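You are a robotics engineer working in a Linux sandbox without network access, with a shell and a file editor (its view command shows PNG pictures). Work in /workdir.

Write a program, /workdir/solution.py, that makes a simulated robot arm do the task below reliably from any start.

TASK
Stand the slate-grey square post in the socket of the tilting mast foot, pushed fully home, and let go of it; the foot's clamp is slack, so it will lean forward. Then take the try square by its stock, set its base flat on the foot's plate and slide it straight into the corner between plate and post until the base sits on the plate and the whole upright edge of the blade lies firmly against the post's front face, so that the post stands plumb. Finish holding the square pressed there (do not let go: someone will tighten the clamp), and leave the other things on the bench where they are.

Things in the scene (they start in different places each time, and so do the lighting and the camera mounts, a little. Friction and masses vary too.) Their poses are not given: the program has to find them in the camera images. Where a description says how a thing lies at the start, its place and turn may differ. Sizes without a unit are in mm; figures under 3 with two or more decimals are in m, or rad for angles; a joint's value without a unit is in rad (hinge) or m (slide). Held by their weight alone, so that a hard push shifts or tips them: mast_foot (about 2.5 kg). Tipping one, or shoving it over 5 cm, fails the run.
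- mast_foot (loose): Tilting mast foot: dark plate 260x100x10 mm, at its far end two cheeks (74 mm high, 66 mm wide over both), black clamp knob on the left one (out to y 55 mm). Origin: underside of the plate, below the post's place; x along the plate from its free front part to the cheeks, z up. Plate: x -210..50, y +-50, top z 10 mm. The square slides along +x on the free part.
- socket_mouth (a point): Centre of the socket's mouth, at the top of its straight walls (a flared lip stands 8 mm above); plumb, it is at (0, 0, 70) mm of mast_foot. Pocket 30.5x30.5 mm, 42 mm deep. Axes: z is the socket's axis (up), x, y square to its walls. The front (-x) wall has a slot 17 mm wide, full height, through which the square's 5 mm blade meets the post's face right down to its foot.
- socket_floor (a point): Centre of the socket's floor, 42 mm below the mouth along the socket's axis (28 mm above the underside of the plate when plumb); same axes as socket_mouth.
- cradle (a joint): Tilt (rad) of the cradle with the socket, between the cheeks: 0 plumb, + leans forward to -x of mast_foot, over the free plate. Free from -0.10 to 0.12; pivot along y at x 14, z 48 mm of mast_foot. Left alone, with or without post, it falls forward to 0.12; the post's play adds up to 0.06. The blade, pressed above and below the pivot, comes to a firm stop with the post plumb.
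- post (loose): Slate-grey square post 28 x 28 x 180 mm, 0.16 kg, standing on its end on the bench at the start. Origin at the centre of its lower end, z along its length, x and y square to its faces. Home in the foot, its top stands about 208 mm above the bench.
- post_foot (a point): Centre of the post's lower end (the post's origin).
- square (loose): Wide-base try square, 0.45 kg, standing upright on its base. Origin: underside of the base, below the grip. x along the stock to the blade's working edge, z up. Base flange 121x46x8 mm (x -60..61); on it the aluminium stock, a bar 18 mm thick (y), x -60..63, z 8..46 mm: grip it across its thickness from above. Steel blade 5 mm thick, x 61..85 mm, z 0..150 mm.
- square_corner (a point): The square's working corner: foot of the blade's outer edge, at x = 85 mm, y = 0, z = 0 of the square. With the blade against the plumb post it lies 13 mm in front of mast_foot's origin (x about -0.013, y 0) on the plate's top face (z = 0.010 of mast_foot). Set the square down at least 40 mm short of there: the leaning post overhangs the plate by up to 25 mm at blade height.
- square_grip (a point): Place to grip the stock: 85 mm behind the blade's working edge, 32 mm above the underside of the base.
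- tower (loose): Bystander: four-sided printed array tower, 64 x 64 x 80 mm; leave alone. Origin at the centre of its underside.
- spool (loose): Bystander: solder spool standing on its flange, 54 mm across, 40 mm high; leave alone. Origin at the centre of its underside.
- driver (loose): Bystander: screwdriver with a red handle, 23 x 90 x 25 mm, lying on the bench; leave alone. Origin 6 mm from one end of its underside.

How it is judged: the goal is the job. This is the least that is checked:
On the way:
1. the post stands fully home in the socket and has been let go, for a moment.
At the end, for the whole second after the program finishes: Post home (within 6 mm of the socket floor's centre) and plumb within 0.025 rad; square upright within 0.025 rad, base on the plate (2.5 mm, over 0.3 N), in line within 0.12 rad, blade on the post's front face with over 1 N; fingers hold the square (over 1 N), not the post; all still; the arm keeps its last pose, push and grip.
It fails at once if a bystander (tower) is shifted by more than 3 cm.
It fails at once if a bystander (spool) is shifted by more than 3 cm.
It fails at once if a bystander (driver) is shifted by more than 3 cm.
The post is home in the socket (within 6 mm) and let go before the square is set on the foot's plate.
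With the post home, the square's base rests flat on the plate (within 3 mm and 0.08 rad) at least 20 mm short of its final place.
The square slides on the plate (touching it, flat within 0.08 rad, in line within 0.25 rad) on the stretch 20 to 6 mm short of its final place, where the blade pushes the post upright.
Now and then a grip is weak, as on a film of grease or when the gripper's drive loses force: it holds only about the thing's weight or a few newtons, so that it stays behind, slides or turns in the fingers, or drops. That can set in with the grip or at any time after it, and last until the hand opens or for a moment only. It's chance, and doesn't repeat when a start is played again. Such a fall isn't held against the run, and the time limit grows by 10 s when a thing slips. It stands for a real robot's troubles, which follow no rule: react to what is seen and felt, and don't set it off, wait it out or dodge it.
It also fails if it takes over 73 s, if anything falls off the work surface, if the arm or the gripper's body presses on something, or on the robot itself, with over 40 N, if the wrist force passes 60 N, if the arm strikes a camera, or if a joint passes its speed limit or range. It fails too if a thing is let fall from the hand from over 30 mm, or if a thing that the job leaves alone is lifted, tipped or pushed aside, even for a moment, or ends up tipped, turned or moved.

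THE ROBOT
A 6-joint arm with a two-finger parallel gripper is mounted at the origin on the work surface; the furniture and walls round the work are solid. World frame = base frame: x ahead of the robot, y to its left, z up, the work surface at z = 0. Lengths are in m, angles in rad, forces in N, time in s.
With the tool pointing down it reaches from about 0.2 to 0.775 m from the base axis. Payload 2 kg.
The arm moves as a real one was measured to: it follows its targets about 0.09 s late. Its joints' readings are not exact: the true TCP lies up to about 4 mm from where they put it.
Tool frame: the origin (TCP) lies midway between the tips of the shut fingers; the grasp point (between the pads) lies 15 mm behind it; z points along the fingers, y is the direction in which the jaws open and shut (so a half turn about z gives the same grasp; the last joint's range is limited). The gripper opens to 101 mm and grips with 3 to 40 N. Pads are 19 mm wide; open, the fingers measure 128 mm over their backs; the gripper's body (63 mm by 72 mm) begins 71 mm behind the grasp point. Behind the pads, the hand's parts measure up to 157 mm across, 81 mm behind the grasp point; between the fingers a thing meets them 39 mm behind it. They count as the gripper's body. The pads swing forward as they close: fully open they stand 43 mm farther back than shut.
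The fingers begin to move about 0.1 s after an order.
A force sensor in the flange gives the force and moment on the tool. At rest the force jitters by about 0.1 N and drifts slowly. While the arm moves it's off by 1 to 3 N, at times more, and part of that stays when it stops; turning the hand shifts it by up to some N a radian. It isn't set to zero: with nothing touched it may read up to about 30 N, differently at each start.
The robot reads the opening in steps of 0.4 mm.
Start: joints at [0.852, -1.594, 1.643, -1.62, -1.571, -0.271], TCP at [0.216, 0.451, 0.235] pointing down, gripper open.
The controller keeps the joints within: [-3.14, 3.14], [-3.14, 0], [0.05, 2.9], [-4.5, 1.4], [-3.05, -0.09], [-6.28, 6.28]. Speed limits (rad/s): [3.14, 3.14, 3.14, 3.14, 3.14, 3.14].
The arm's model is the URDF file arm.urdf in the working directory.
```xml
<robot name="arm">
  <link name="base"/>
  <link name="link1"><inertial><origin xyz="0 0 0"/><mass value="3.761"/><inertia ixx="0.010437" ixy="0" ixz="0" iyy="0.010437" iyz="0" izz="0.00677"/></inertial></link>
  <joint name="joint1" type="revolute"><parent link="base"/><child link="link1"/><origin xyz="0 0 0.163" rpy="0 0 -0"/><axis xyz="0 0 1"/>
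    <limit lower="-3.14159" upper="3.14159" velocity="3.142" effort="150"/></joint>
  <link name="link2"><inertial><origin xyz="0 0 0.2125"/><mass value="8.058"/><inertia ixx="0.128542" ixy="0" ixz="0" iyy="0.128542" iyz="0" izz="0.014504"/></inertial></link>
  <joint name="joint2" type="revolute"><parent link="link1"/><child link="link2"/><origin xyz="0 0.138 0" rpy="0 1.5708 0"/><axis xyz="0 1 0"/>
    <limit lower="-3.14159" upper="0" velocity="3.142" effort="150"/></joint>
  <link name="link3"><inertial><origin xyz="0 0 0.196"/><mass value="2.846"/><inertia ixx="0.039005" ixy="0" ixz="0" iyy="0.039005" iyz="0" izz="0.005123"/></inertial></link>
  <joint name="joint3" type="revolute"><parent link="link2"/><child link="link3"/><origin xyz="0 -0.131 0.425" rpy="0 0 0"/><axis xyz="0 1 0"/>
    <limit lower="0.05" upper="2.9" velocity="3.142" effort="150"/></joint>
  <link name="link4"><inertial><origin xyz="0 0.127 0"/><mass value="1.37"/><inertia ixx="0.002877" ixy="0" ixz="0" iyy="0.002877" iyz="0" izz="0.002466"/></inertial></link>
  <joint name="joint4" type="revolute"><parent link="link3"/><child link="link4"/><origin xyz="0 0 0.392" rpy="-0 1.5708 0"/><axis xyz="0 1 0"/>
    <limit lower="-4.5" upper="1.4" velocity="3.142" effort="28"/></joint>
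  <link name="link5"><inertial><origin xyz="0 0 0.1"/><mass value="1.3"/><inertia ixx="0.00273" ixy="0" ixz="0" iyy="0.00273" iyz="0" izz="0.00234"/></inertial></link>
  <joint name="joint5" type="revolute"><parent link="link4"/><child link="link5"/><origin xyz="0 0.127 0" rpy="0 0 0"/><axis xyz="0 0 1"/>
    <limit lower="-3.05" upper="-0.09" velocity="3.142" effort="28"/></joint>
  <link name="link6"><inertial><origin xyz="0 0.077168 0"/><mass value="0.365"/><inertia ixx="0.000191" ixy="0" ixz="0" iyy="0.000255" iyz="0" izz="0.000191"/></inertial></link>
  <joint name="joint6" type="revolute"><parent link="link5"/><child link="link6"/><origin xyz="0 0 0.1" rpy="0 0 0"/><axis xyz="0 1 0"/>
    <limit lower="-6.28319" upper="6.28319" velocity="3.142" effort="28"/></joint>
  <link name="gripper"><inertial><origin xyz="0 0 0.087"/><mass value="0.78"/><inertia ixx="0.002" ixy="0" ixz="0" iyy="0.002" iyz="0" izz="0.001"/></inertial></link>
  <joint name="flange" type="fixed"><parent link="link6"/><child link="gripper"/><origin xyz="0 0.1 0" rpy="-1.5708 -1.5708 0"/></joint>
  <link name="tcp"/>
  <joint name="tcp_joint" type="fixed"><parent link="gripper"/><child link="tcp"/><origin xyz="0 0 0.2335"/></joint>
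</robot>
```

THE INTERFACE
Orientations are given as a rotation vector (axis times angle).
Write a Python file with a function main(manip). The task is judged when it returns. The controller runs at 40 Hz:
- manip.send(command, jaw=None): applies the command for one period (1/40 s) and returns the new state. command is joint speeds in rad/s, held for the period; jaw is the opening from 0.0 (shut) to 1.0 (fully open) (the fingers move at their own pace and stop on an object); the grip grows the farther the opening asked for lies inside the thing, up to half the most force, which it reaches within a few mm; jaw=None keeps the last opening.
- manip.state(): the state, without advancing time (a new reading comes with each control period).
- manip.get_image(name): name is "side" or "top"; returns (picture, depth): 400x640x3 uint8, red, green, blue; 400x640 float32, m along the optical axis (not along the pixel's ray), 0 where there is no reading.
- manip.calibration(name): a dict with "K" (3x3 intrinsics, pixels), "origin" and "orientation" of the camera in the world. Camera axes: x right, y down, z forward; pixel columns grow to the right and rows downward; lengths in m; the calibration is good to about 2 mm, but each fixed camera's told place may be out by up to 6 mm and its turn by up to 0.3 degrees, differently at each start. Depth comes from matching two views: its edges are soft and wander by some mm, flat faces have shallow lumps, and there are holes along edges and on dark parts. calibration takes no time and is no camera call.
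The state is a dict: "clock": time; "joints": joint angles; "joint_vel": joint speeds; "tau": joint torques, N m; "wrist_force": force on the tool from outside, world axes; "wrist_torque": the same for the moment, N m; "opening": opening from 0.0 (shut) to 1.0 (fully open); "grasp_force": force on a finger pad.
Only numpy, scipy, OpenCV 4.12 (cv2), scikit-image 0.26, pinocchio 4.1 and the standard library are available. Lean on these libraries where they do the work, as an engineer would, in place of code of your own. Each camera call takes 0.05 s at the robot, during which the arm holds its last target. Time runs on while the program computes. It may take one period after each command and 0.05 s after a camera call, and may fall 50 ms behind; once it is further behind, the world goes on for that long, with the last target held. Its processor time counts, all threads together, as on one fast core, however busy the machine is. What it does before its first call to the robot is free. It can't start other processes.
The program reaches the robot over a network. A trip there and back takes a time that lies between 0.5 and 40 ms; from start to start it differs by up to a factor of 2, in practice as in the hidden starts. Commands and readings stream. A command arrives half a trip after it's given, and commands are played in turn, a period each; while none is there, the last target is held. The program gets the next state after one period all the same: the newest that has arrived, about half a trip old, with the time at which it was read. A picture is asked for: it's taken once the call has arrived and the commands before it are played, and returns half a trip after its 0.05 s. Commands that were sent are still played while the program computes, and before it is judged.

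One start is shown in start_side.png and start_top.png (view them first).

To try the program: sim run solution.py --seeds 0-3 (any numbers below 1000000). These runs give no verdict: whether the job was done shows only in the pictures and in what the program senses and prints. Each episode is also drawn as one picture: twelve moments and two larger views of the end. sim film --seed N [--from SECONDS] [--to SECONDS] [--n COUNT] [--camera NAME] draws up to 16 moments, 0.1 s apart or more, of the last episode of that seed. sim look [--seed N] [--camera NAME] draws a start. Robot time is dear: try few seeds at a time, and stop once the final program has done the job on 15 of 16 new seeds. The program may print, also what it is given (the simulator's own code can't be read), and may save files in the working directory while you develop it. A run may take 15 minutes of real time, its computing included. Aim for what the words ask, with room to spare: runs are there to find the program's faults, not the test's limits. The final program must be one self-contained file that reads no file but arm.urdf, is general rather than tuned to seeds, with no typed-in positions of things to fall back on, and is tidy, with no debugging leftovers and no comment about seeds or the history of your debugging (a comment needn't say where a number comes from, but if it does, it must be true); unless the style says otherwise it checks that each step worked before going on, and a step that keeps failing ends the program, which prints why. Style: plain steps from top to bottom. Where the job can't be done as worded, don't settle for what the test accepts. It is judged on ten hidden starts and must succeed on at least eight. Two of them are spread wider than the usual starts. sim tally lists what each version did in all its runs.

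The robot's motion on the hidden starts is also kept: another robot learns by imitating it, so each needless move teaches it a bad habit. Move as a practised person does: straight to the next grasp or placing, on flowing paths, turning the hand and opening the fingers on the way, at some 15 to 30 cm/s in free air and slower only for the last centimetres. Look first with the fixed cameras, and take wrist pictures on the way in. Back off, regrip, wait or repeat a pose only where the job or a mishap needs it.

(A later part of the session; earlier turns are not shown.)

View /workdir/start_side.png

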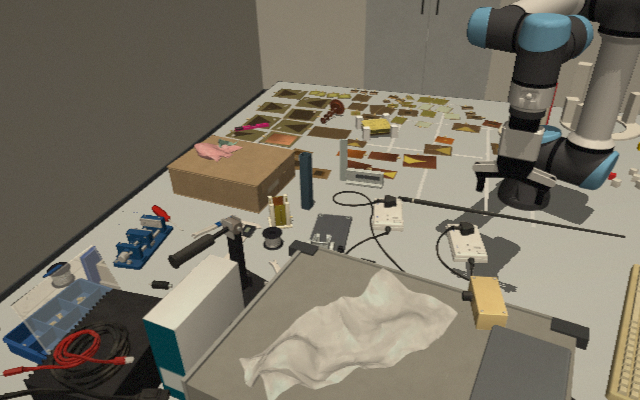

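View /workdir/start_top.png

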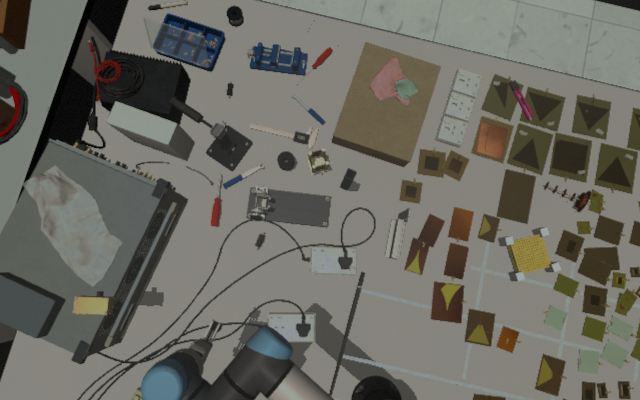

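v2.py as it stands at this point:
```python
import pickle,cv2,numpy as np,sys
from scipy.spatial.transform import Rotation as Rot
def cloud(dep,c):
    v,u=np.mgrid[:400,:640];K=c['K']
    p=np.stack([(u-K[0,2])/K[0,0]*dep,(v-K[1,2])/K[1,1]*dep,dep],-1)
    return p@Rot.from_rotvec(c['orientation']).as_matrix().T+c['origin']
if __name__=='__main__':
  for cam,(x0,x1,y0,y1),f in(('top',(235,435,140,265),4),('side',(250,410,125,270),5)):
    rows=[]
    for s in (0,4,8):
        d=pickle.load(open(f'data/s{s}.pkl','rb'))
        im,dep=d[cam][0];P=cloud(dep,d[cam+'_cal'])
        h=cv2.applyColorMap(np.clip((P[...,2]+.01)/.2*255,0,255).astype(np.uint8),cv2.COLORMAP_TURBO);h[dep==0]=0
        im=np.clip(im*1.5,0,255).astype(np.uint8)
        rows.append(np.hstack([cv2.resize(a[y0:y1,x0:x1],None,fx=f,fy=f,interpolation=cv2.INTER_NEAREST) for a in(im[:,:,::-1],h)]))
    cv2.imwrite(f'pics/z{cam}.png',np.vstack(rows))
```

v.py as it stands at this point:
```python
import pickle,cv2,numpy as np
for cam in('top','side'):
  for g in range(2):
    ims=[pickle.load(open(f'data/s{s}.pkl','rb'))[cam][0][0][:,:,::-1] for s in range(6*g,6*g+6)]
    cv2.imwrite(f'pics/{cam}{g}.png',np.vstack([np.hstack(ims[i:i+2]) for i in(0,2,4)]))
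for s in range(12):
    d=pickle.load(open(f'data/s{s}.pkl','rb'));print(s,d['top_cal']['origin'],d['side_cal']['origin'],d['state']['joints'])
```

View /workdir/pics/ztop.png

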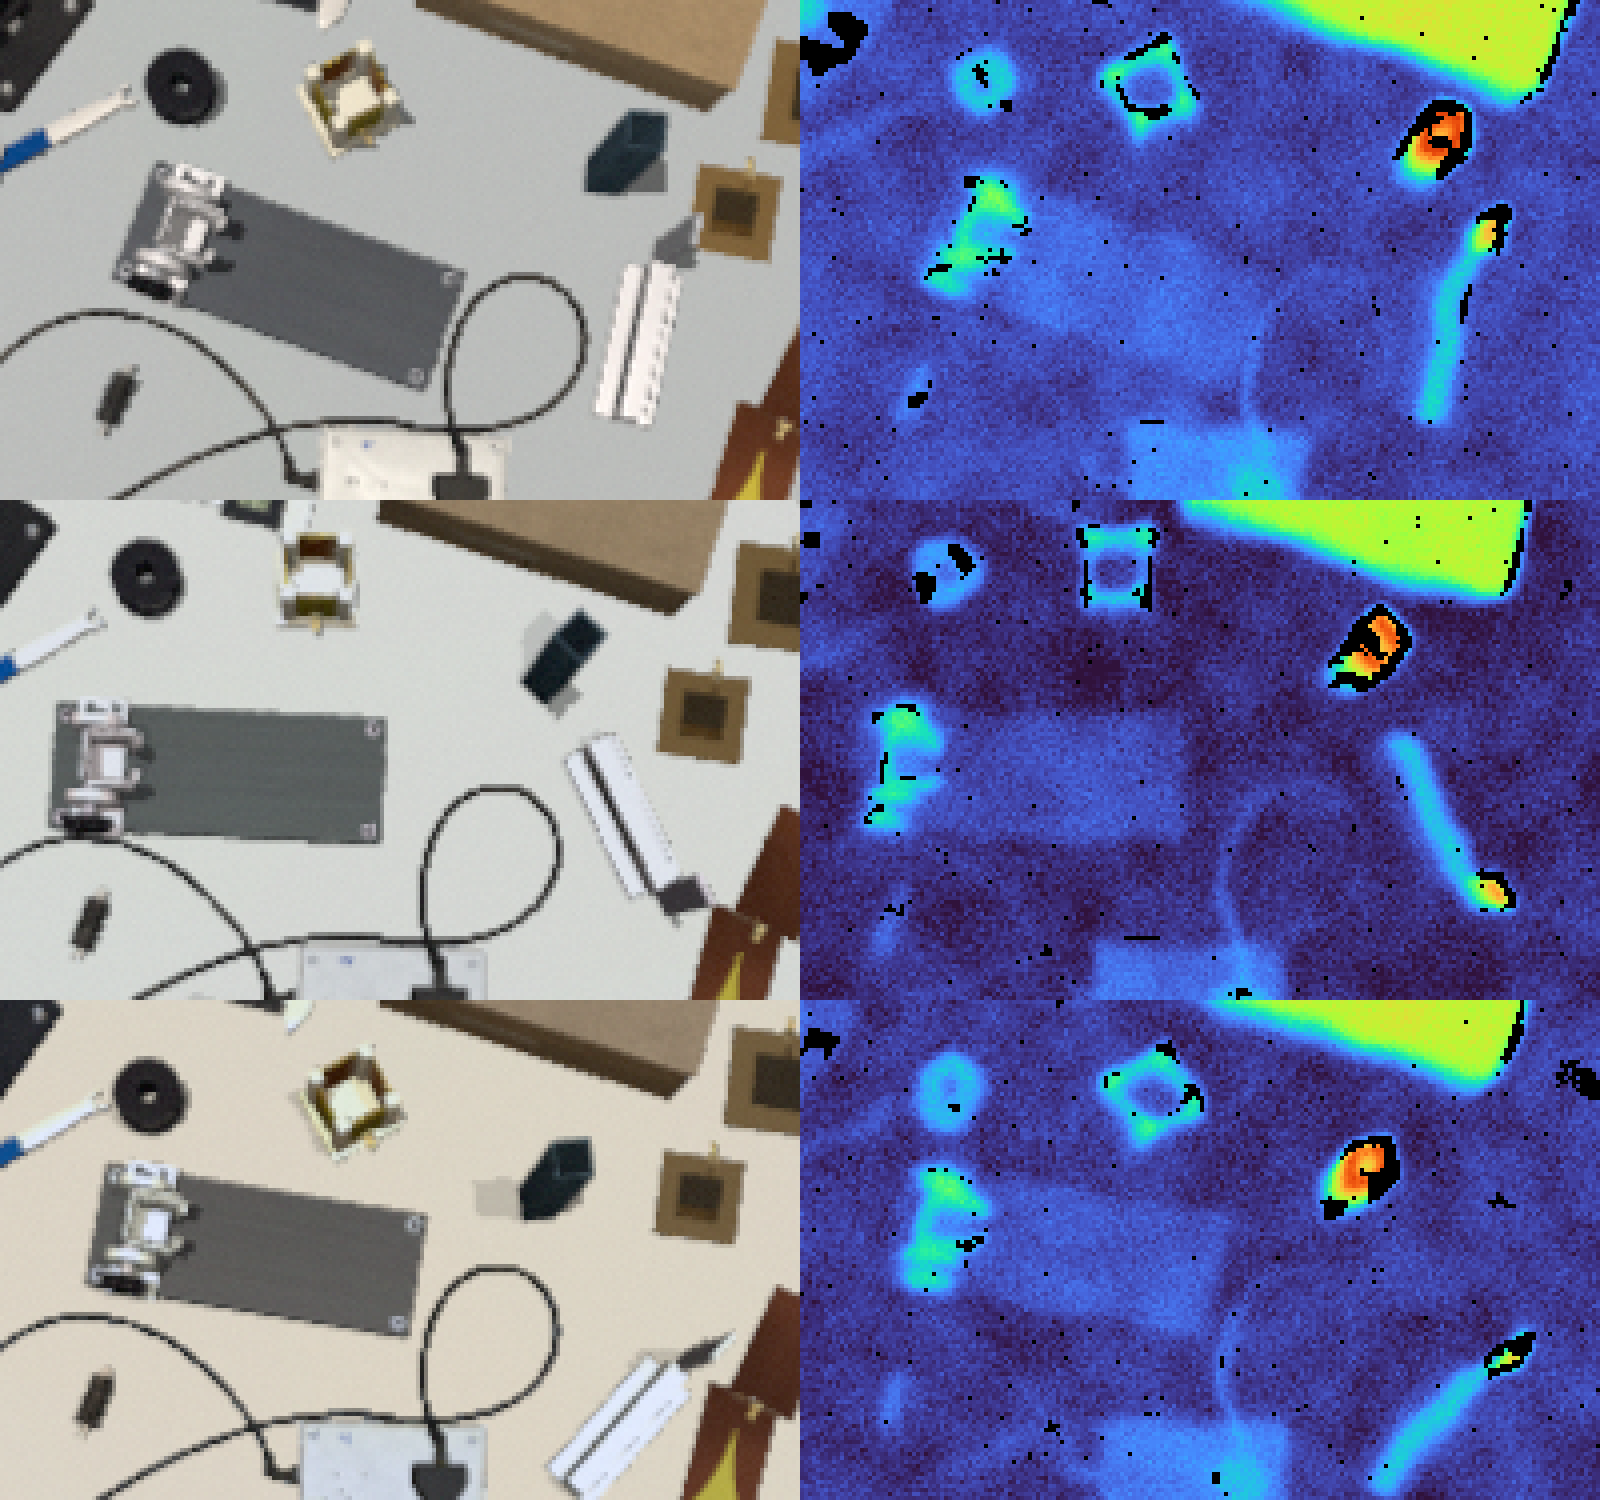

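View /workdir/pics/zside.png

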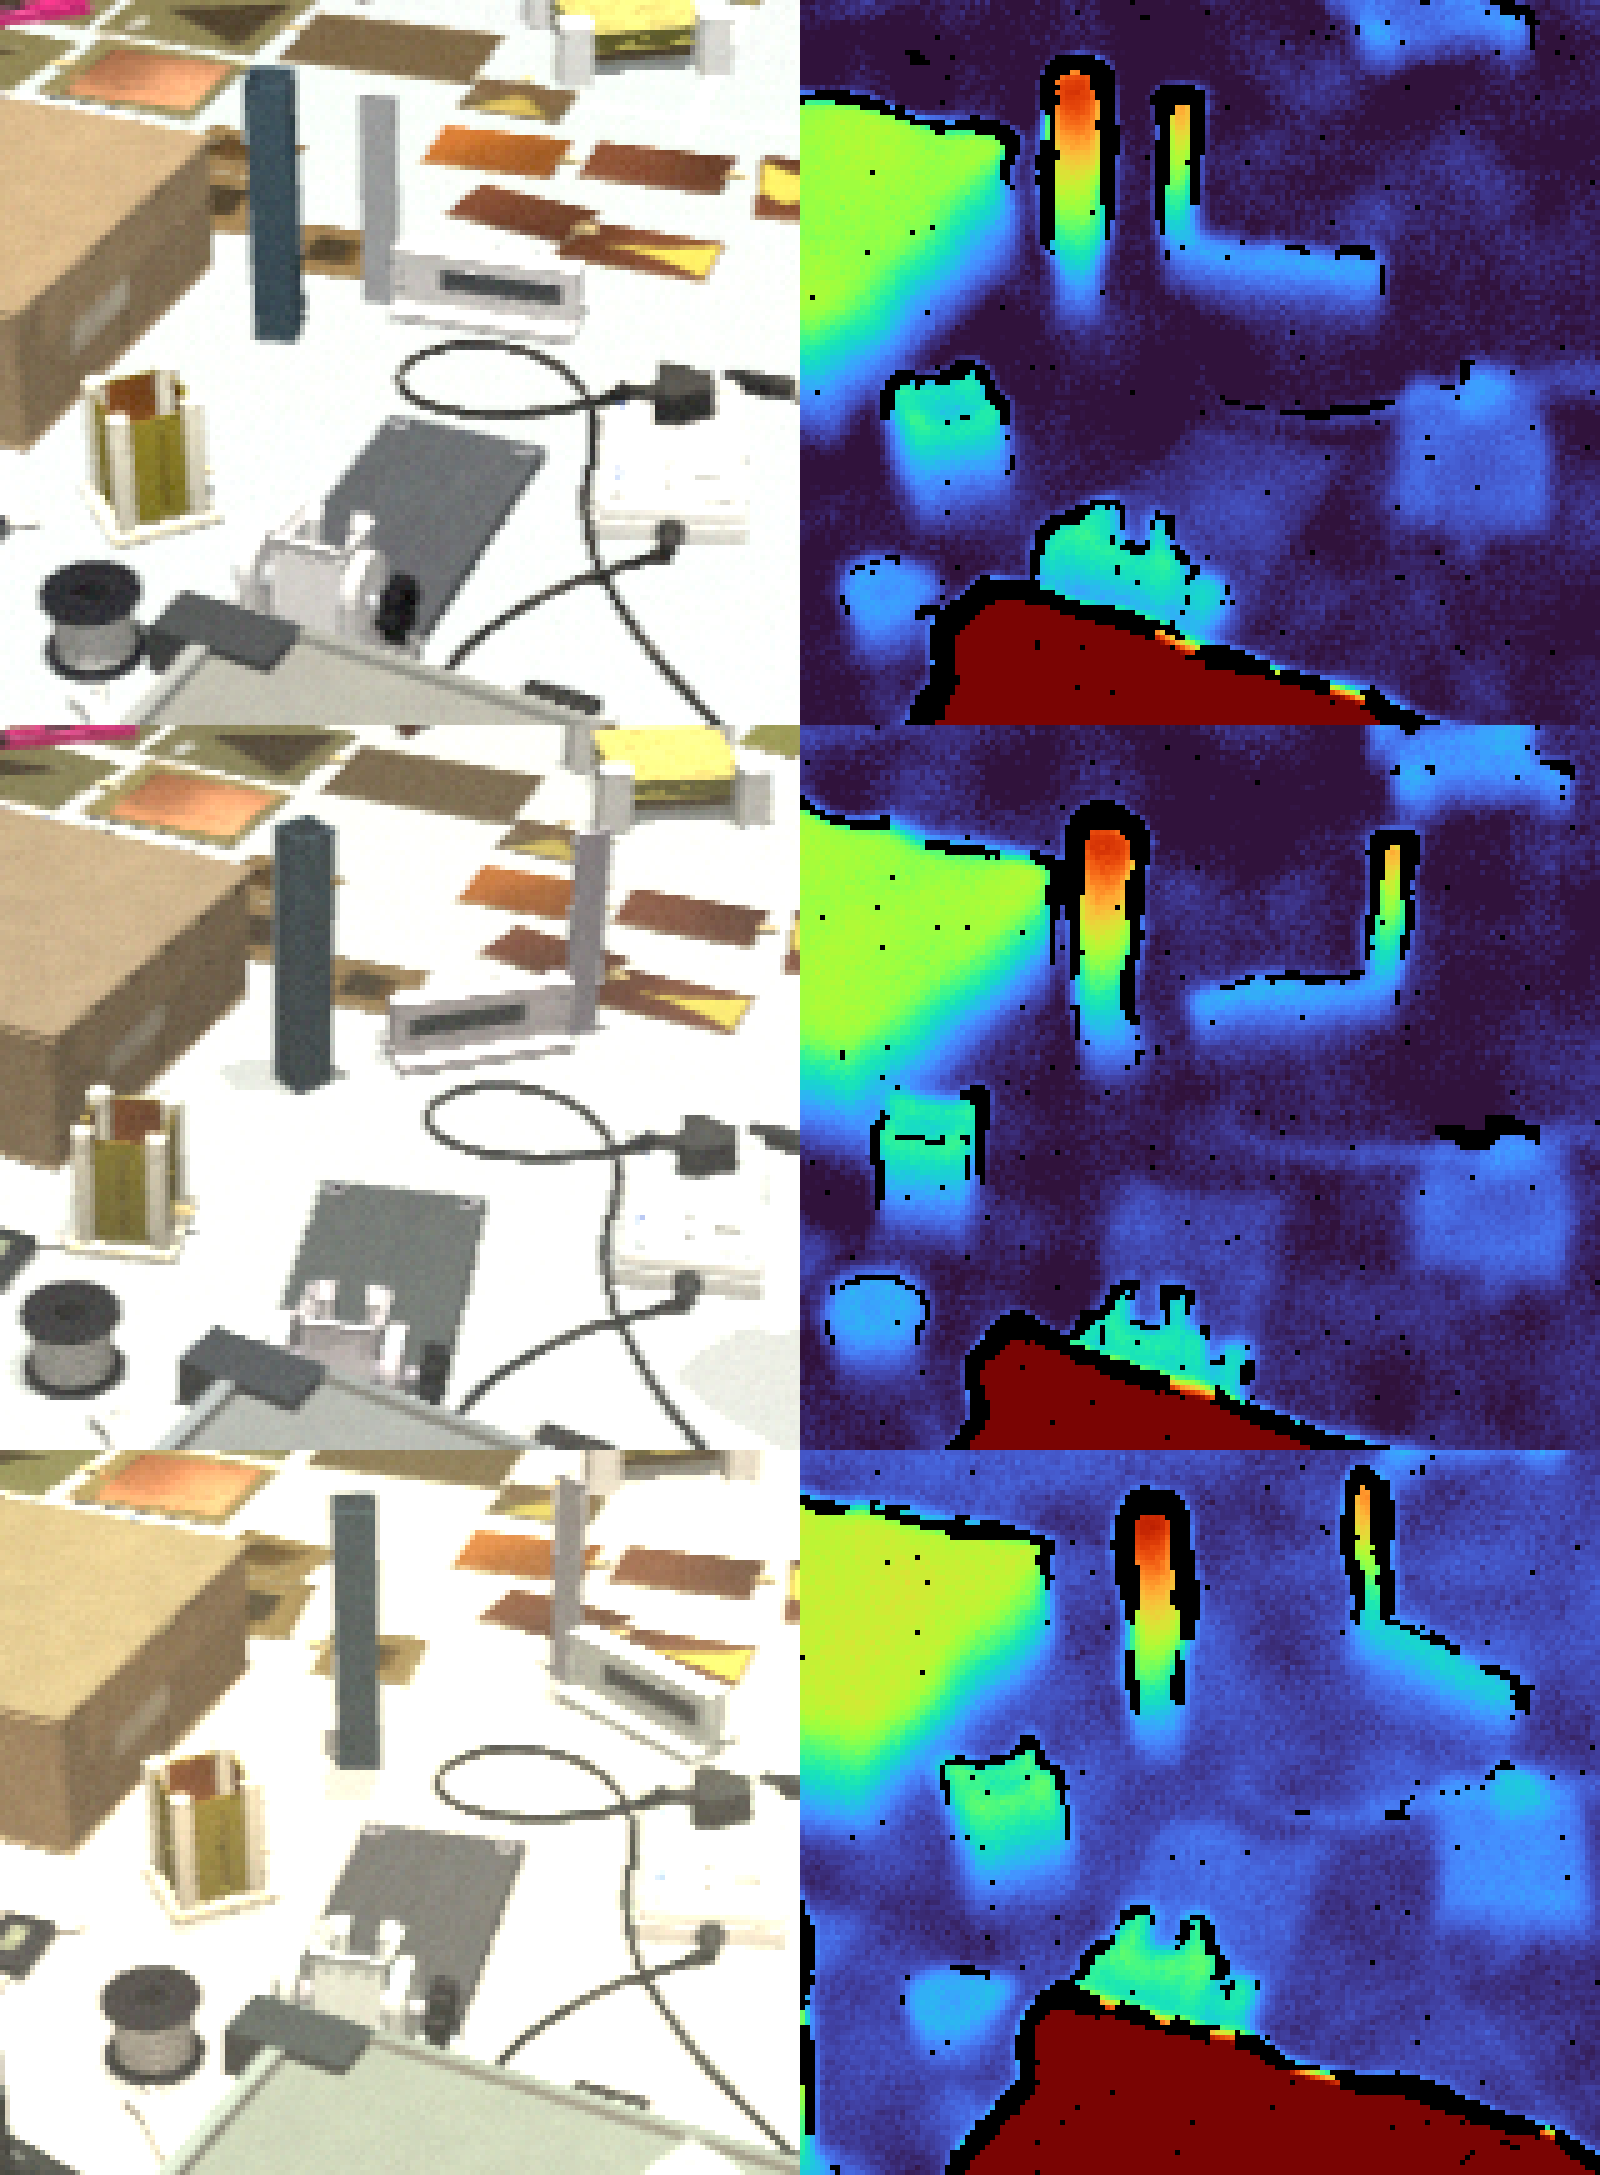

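```bash
cd /workdir; cat > v3.py <<'E'
from v2 import *
for s in range(12):
    d=pickle.load(open(f'data/s{s}.pkl','rb'));o=[]
    for cam in('top','side'):
        im,dep=d[cam][0];P=cloud(dep,d[cam+'_cal'])[dep>0]
        P=P[(abs(P[:,2])<.025)&(P[:,0]>0)&(P[:,0]<.85)&(abs(P[:,1])<.7)]
        A=np.c_[P[:,0]-.45,P[:,1]-.1,np.ones(len(P))];m=np.ones(len(P),bool)
        for t in(.01,.006,.005,.005):
            c=np.linalg.lstsq(A[m],P[m,2],rcond=None)[0];m=abs(P[:,2]-A@c)<t
        a,b=d[cam][0],d[cam][1];k=(a[1]>0)&(b[1]>0)
        o+=[np.round(c*1000,1),round(np.std((P[:,2]-A@c)[m])*1000,1),round(float(np.median(abs(a[1]-b[1])[k]))*1000,1),round(np.std(a[0].astype(float)-b[0]),1)]
    print(s,*o)
# orthographic mean height map
d=pickle.load(open('data/s0.pkl','rb'));im,dep=d['top'][0];P=cloud(dep,d['top_cal'])[dep>0]
H=np.zeros((260,360),np.float32);i=((1.0-P[:,0])/.005).astype(int);j=((.9-P[:,1])/.005).astype(int);k=(i>=0)&(i<260)&(j>=0)&(j<360)
np.maximum.at(H,(i[k],j[k]),P[k,2])
h=cv2.resize(cv2.applyColorMap(np.clip(H/.3*255,0,255).astype(np.uint8),cv2.COLORMAP_TURBO),None,fx=4,fy=4,interpolation=0)
for x in np.arange(0,1,.1): cv2.putText(h,'%.1f'%x,(0,int((1-x)*800)),0,.5,(255,255,255))
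for y in np.arange(-.8,.9,.1): cv2.putText(h,'|%.1f'%y,(int((.9-y)*800),15),0,.5,(255,255,255))
cv2.imwrite('pics/h.png',h)
E
python v3.py; sim look --seed 0 --camera foo
```

View /workdir/pics/h.png

```text
0 [-0.  -0.1  5.3] 2.6 3.1 1.3 [-1.6  0.4 -7.1] 2.4 3.6 2.7
1 [ 1.   3.  -8.1] 2.6 3.1 1.4 [ 0.6 -2.6  2.2] 2.5 3.6 2.7
2 [2.5 1.7 3.7] 2.6 3.2 1.4 [ 4.7  4.  -5.2] 2.5 3.6 2.6
3 [ 0.1 -4.6 -2.6] 2.6 3.2 1.4 [ 2.6 -6.   8.3] 2.5 3.4 2.8
4 [-1.  -0.7 -2.3] 2.6 3.1 1.4 [-0.2  2.9 -5.6] 2.5 3.7 2.6
5 [ 1.  -0.5  2. ] 2.6 3.2 1.4 [ 3.4  2.2 -0.6] 2.4 3.5 2.9
6 [ 3.3 -3.3  5.6] 2.6 3.1 1.4 [ 5.4 -0.3  1.5] 2.4 3.5 2.8
7 [ 6.3  0.6 -7.7] 2.6 3.1 1.5 [ 3.  -0.7  1.5] 2.4 3.5 2.6
8 [ 0.3 -0.7  1.7] 2.6 3.2 1.4 [ 3.1 -3.1  3.9] 2.5 3.6 2.6
9 [ 2.5 -1.1  0.8] 2.6 3.2 1.4 [ 0.4  4.2 -7.5] 2.5 3.5 2.5
10 [ 1.5  4.2 -1.7] 2.6 3.2 1.3 [ 3.4  4.  -1.7] 2.5 3.5 2.5
11 [-2.2 -1.  -4.5] 2.6 3.1 1.4 [ 4.5 -0.9  1.8] 2.4 3.5 2.6
refused: cameras: side, top
```

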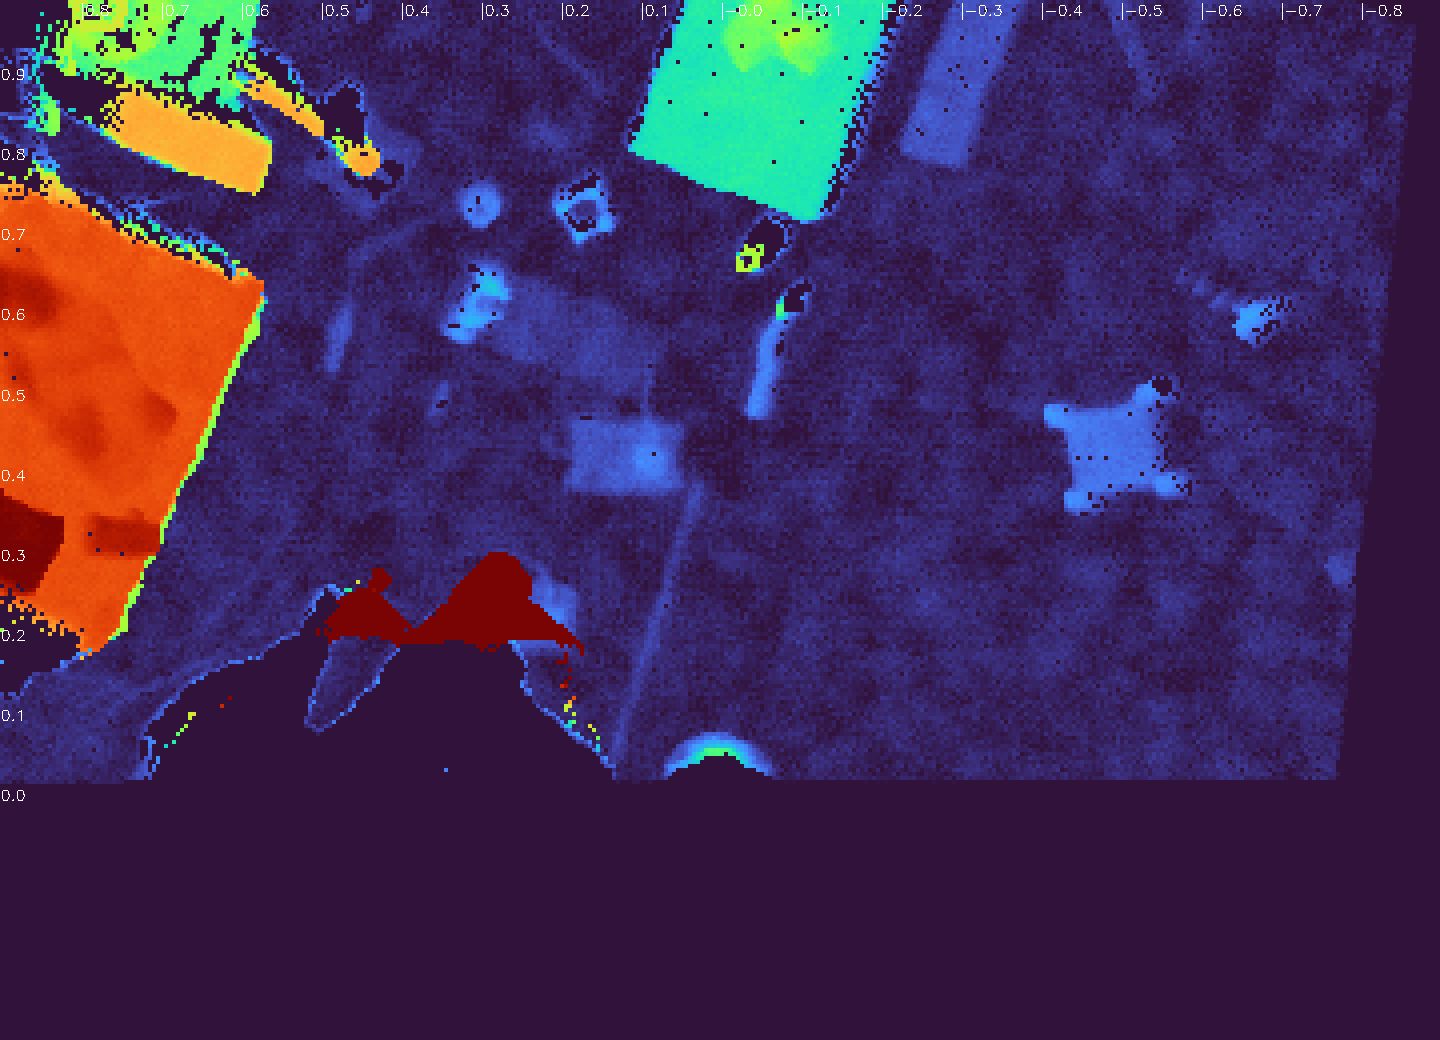

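```bash
cd /workdir; cat > p_head.py <<'E'
"""Stand the post in the tilting mast foot, then press it plumb with the try square."""
import itertools

import cv2
import numpy as np
import pinocchio as pin
from scipy import ndimage
from scipy.spatial.transform import Rotation

cv2.setNumThreads(1)

UP = np.array([0.0, 0.0, 1.0])


class Failure(Exception):
    """A step that cannot be completed; the message says why."""


def turn(yaw):
    """Rotation about the vertical."""
    return Rotation.from_rotvec(yaw * UP).as_matrix()


def wrap(angle, period=2 * np.pi):
    return (angle + period / 2) % period - period / 2


def at(pose, x=0.0, y=0.0, z=0.0):
    """World place of a point given in the frame of a pose (x, y, z, yaw)."""
    return pose[:3] + turn(pose[3]) @ [x, y, z]

E
cat > p_vis.py <<'E'

# ---------------------------------------------------------------- shapes

def boxes(*rows):
    """Boxes from rows of x0, x1, y0, y1, z0, z1 in mm."""
    return np.array(rows, float).reshape(-1, 3, 2) / 1000


def probes(*rows):
    """Rows of x, y, lowest and highest expected height in mm."""
    return np.array(rows, float) / 1000


POST_WIDTH, POST_LENGTH = 0.028, 0.180
STOCK_WIDTH = 0.018
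BLADE_EDGE = 0.085          # from the square's origin
PLATE_TOP = 0.010
SOCKET_LIP, SOCKET_FLOOR = 0.078, 0.028

POST = boxes((-14, 14, -14, 14, 0, 180))
PLATE = boxes((-210, 50, -50, 50, 0, 10))
CHEEKS = boxes((-28, 42, -50, 58, 10, 80))
SQUARE = boxes((-60, 61, -23, 23, 0, 8), (-60, 63, -9, 9, 8, 46),
               (-60, 61, -9, 9, 45.5, 46), (61, 85, -2.5, 2.5, 0, 150))

FOOT_RELIEF = probes(*[(x, y, 40, 85) for x in (0, 10, 20) for y in (-26, 26)],
                     *[(x, y, 4, 17) for x in range(-190, -50, 26) for y in (-35, 0, 35)],
                     *[(x, y, -9, 6) for x in (-180, -130, -80) for y in (-68, 68)],
                     *[(70, y, -9, 12) for y in (-30, 0, 30)])
SQUARE_RELIEF = probes(*[(x, 0, 30, 55) for x in range(-50, 50, 10)],
                       *[(x, 0, 75, 160) for x in (68, 73, 78)],
                       *[(x, y, -9, 16) for x in (-45, -15, 15, 45) for y in (-27, 27)],
                       *[(-78, y, -9, 14) for y in (-10, 0, 10)])


# ---------------------------------------------------------------- seeing

CELL = 0.004                # grid of the height map
MAP_CORNER = np.array([0.0, -0.9])
MAP_SHAPE = (225, 450)
REACH = (0.2, 0.82)


class Camera:
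    """A fixed camera, levelled on the bench, with its latest picture."""

    def __init__(self, manip, name):
        self.manip, self.name = manip, name
        calibration = manip.calibration(name)
        self.K = np.array(calibration["K"])
        self.origin = np.array(calibration["origin"])
        self.R = Rotation.from_rotvec(calibration["orientation"]).as_matrix()
        self.look()
        self.level()

    def look(self):
        picture, self.depth = self.manip.get_image(self.name)
        self.picture = cv2.GaussianBlur(picture.astype(np.float32), (3, 3), 0.6)

    def rays(self, rows, columns):
        pixels = np.stack([columns, rows, np.ones_like(rows)], -1)
        return pixels @ (self.R @ np.linalg.inv(self.K)).T

    def cloud(self, step=1):
        """World points and colours of the pixels that have a depth."""
        rows, columns = (step * i for i in np.nonzero(self.depth[::step, ::step]))
        points = self.origin + self.rays(rows, columns) * self.depth[rows, columns, None]
        return points, self.picture[rows, columns]

    def project(self, points):
        """Pixel (column, row) and depth of world points."""
        p = (points - self.origin) @ (self.K @ self.R.T).T
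        return p[..., :2] / p[..., 2:], p[..., 2]

    def level(self):
        """Correct the camera's tilt and height so that the bench lies at z = 0."""
        points, colours = self.cloud(step=3)
        near = (np.abs(points[:, 2]) < 0.025) & (np.hypot(*points[:, :2].T) < 1.0)
        points, colours = points[near], colours[near]
        design = np.c_[points[:, :2] - self.origin[:2], np.ones(len(points))]
        flat = np.ones(len(points), bool)
        for tolerance in (0.010, 0.006, 0.005, 0.005):
            plane = np.linalg.lstsq(design[flat], points[flat, 2], rcond=None)[0]
            flat = np.abs(points[:, 2] - design @ plane) < tolerance
        self.R = Rotation.from_rotvec([-plane[1], plane[0], 0]).as_matrix() @ self.R
        self.origin[2] -= plane[2]
        self.bench_colour = np.median(colours[flat], axis=0)

    def is_slate(self, colours):
        """Which colours are the post's: dark and bluish beside the bench's."""
        r, g, b = np.moveaxis(colours / self.bench_colour, -1, 0)
        return (g < 0.5) & (g > 0.05) & (b > 1.2 * r) & (g > 1.1 * r) & (b < 1.4 * g)

    def sample(self, pixels):
        return cv2.remap(self.picture, pixels.astype(np.float32), None, cv2.INTER_CUBIC)


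def cells(xy):
    index = np.floor((xy - MAP_CORNER) / CELL).astype(int)
    return tuple(np.clip(index[..., i], 0, MAP_SHAPE[i] - 1) for i in (0, 1))


def in_reach(xy):
    distance = np.hypot(xy[..., 0], xy[..., 1])
    return (distance > REACH[0]) & (distance < REACH[1])


def height_map(camera):
    """Highest point over each cell of the bench; NaN where nothing was seen."""
    points, _ = camera.cloud()
    heights = np.full(MAP_SHAPE, -1.0)
    np.maximum.at(heights, cells(points[:, :2]), points[:, 2])
    heights = np.where(heights > -1, heights, ndimage.maximum_filter(heights, 3))
    return np.where(heights > -1, heights, np.nan)


def match_relief(heights, relief):
    """Pose at which the height map best fits a relief, and the share of it that misfits."""
    anchor = relief[0]
    places = (np.argwhere((heights > anchor[2]) & (heights < anchor[3])) + 0.5) * CELL + MAP_CORNER
    places = places[in_reach(places)]
    best, best_misfit = None, 1.0
    for yaw in np.arange(0, 2 * np.pi, 0.08) if len(places) else ():
        offsets = relief[:, :2] @ turn(yaw)[:2, :2].T
        origins = places - offsets[0]
        seen = heights[cells(origins[:, None] + offsets)]
        excess = np.maximum(relief[:, 2] - seen, seen - relief[:, 3])
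        misfit = np.nan_to_num(np.clip(excess / 0.008, 0, 1), nan=0.5).mean(axis=1)
        i = misfit.argmin()
        if misfit[i] < best_misfit:
            best, best_misfit = np.array([*origins[i], 0.0, yaw]), misfit[i]
    return best, best_misfit


def outline(camera, shape, pose, screens=()):
    """Points and directions, in the shape's frame, along its boxes' visible outlines."""
    R = turn(pose[3])
    eye = (camera.origin - pose[:3]) @ R
    points, directions = [], []
    for box in shape:
        facing = np.stack([eye < box[:, 0], eye > box[:, 1]], axis=1)
        for along, i, j in itertools.product(range(3), (0, 1), (0, 1)):
            a, b = (along + 1) % 3, (along + 2) % 3
            if facing[a, i] != facing[b, j]:
                count = int(np.ptp(box[along]) / 0.004)
                for share in (np.arange(count) + 0.5) / max(count, 1):
                    point = np.zeros(3)
                    point[[along, a, b]] = box[along] @ [1 - share, share], box[a, i], box[b, j]
                    points.append(point)
                    directions.append(np.eye(3)[along])
    points, directions = np.array(points), np.array(directions)
    visible = np.ones(len(points), bool)
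    for box in [*shape, *screens]:
        cuts = (box + [2e-4, -2e-4] - points[..., None]) / (eye - points)[..., None]
        enter, leave = cuts.min(axis=2).max(axis=1), cuts.max(axis=2).min(axis=1)
        visible &= (enter > leave) | (leave < 0)
    pixels, depth = camera.project(pose[:3] + points @ R.T)
    columns, rows = np.clip(pixels.round().astype(int), 0, [639, 399]).T
    measured = camera.depth[rows, columns]
    visible &= (measured == 0) | (measured > depth - 0.06)
    return points[visible], directions[visible]


def fit_outline(cameras, shape, pose, span, screens=()):
    """Refine a pose, within +-span in x, y, z and yaw, so that the outline lies on colour edges."""
    span = np.array(span, float)
    for count in (11, 7, 7, 7):
        axes = [np.linspace(-s, s, count) if s else [0.0] for s in span]
        trials = pose + np.array(list(itertools.product(*axes)))
        turns = Rotation.from_rotvec(trials[:, 3:] * UP).as_matrix()
        score = np.zeros(len(trials))
        for camera in cameras:
            points, directions = outline(camera, shape, pose, screens)
            if not len(points):
                continue
            ends = [camera.project(pose[:3] + p @ turn(pose[3]).T)[0]
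                    for p in (points, points + 0.004 * directions)]
            tangent = ends[1] - ends[0]
            length = np.linalg.norm(tangent, axis=1)
            normal = 0.6 * tangent[:, ::-1] * [1, -1] / length[:, None]
            pixels = camera.project(trials[:, None, :3] + points @ turns.transpose(0, 2, 1))[0]
            step = camera.sample(pixels + normal) - camera.sample(pixels - normal)
            score += np.einsum("ijk,ijk->ij", step, step) ** 0.25 @ length
        pose = trials[score.argmax()]
        span *= 3.0 / (count - 1)
    return pose


def find_foot(top, heights):
    pose, misfit = match_relief(heights, FOOT_RELIEF)
    if misfit > 0.3:
        raise Failure("the mast foot is not to be seen")
    return fit_outline([top], PLATE, pose, (0.018, 0.012, 0, 0.12), CHEEKS)


def find_square(top, heights):
    pose, misfit = match_relief(heights, SQUARE_RELIEF)
    if misfit > 0.3:
        raise Failure("the square is not to be seen standing on its base")
    return fit_outline([top], SQUARE, pose, (0.010, 0.010, 0, 0.15))


def slate_points(cameras):
    """World points within reach that have the post's colour."""
    found = []
    for camera in cameras:
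        points, colours = camera.cloud()
        found.append(points[camera.is_slate(colours) & in_reach(points)])
    return np.vstack(found)


def find_post(top, side):
    points = slate_points([top, side])
    points = points[(points[:, 2] > 0.09) & (points[:, 2] < 0.195)]
    votes = np.zeros(MAP_SHAPE)
    np.add.at(votes, cells(points[:, :2]), 1)
    votes = ndimage.gaussian_filter(votes, 3)
    peak = (np.array(np.unravel_index(votes.argmax(), MAP_SHAPE)) + 0.5) * CELL + MAP_CORNER
    print(votes.max(),end=' ')
    return fit_outline([top], POST, np.array([*peak, 0, 0]), (0.018, 0.018, 0, np.pi / 4))
E
cat > t1.py <<'E'
import pickle,time,sys
exec(open('p_head.py').read()+open('p_vis.py').read())
class M:
    def __init__(s,d,k=0): s.d=d;s.k=k
    def calibration(s,n): return s.d[n+'_cal']
    def get_image(s,n): return s.d[n][s.k]
def draw(c,items,roi,f):
    x0,x1,y0,y1=roi
    im=cv2.resize(np.clip(c.picture[y0:y1,x0:x1,::-1]*170/c.bench_colour.mean(),0,255).astype(np.uint8),None,fx=f,fy=f,interpolation=cv2.INTER_CUBIC)
    for sh,p,sc in items:
        pts,_=outline(c,sh,p,sc)
        for u in c.project(p[:3]+pts@turn(p[3]).T)[0]: cv2.circle(im,tuple(((u-[x0,y0]+.5)*f-.5).round().astype(int).tolist()),1,(0,0,255),-1)
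    return im
if __name__=='__main__':
  np.set_printoptions(precision=1,suppress=True,linewidth=200);ims=[]
  for s in range(12):
    m=M(pickle.load(open(f'data/s{s}.pkl','rb')));t=time.process_time()
    top,side=Camera(m,'top'),Camera(m,'side');H=height_map(top)
    f=find_foot(top,H);q=find_square(top,H);p=find_post(top,side);t=time.process_time()-t
    print(s,'%.2f'%t,f*1e3,q*1e3,p*1e3,'%.2f %.2f'%(match_relief(H,FOOT_RELIEF)[1],match_relief(H,SQUARE_RELIEF)[1]))
    print('     side-top',*[(fit_outline([side],sh,x,(.014,.014,0,a),sc)-x)*1e3 for sh,x,a,sc in((PLATE,f,.02,CHEEKS),(SQUARE,q,.06,()),(POST,p,.2,()))])
    ims.append(draw(top,[(PLATE,f,CHEEKS),(SQUARE,q,()),(POST,p,())],(240,420,150,265),3))
  cv2.imwrite('pics/fit.png',np.vstack([np.hstack(ims[i:i+3]) for i in(0,3,6,9)]))
E
OMP_NUM_THREADS=1 python t1.py
```

View /workdir/pics/fit.png

```text
3.436725764301471 0 0.36 [ 620.4  291.     0.  1221. ] [ 538.5  -56.     0.  6056.2] [ 673.1  -32.3    0.  -157.1] 0.00 0.00
     side-top [-2.8  4.2  0.   4. ] [-2.8  3.1  0.   7.5] [ -2.4   2.1   0.  145. ]
3.2599277901582067 1 0.30 [ 624.6  328.3    0.  1374. ] [ 517.5  -70.     0.  2532.5] [ 667.9  -35.     0.  -412.3] 0.00 0.00
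     side-top [ 2.8  1.4  0.  -7.5] [  1.1   1.1   0.  -19.5] [  0.    3.1   0.  225. ]
3.220483395390521 2 0.32 [ 599.5  283.5    0.  1257. ] [ 517.7  -66.1    0.  5818.8] [ 687.4  -60.9    0.  -314.2] 0.00 0.00
     side-top [-2.8 -1.4  0.  19. ] [  3.5  10.2   0.  -16.5] [  2.4  12.6   0.  170. ]
6.407990608413561 3 0.29 [ 613.7  302.4    0.  1305. ] [ 486.8  -55.5    0.  6123.8] [   7.8  153.8    0.  -255.3] 0.00 0.00
     side-top [ -1.    9.1   0.  -13. ] [ -4.9  10.5   0.  -12. ] [ -11.5  -15.4    0.  -150. ]
1.0295105912648852 4 0.30 [ 609.1  330.5    0.  1491. ] [ 558.7  -62.9    0.  3530. ] [668.2  -9.1   0.  785.4] 0.00 0.00
     side-top [ 2.5 -2.8  0.  22. ] [ 8.1 -5.2  0.   7.5] [   7.4   -3.9    0.  -250. ]
3.3338350254932116 5 0.31 [ 616.5  324.5    0.  1337. ] [ 478.3  -49.7    0.  5786.2] [ 602.     5.9    0.  -706.9] 0.00 0.00
     side-top [ 2.1  0.4  0.  -5.5] [  1.8  -3.5   0.  -13.5] [  1.   -0.3   0.  305. ]
4.659461899853241 6 0.29 [ 620.6  318.3    0.  1384. ] [ 532.8  -54.     0.  5842.5] [  -25.4   146.6     0.  -1197.7] 0.00 0.00
     side-top [ -0.3   5.9   0.  -13. ] [-2.5  4.9  0.   4.5] [  10.1   -7.     0.  -260. ]
4.663121587698942 7 0.29 [ 609.6  309.9    0.  1328. ] [ 517.2  -86.6    0.  2932.5] [   3.4  151.2    0.  -392.7] 0.00 0.00
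     side-top [ 6.   7.7  0.  -2.5] [6.  7.4 0.  3. ] [  -3.5  -20.     0.  -305. ]
2.5392917193550923 8 0.30 [ 622.4  297.1    0.  1379. ] [ 455.   -60.3    0.  5522.5] [  -25.4   134.6     0.  -1197.7] 0.00 0.00
     side-top [-2.8 -2.1  0.  -3.5] [ -3.5  -3.5   0.  -10.5] [ 16.4 -18.5   0.  150. ]
2.5927619111855664 9 0.28 [ 628.5  295.9    0.  1554. ] [ 507.1  -66.1    0.  5580. ] [  -25.4   138.6     0.  -1197.7] 0.00 0.06
     side-top [-0.7  4.5  0.  -0. ] [-1.8  5.3  0.   9. ] [  9.4  -5.9   0.  125. ]
0.4976559710934144 10 0.32 [ 627.5  285.6    0.  1281. ] [ 500.   -83.4    0.  3212.5] [649.    2.1   0.  608.7] 0.00 0.00
     side-top [ 2.1 12.2  0.  -3.5] [ 2.1 14.7  0.  27. ] [   1.4   12.2    0.  -165. ]
1.081045144809265 11 0.33 [ 619.2  276.1    0.  1331. ] [ 488.   -65.6    0.  5611.2] [ 677.6  -33.6    0.  -648. ] 0.00 0.00
     side-top [14.   8.8  0.  -0.5] [12.6 -2.1  0.  31.5] [ 14.    1.4   0.  215. ]
```

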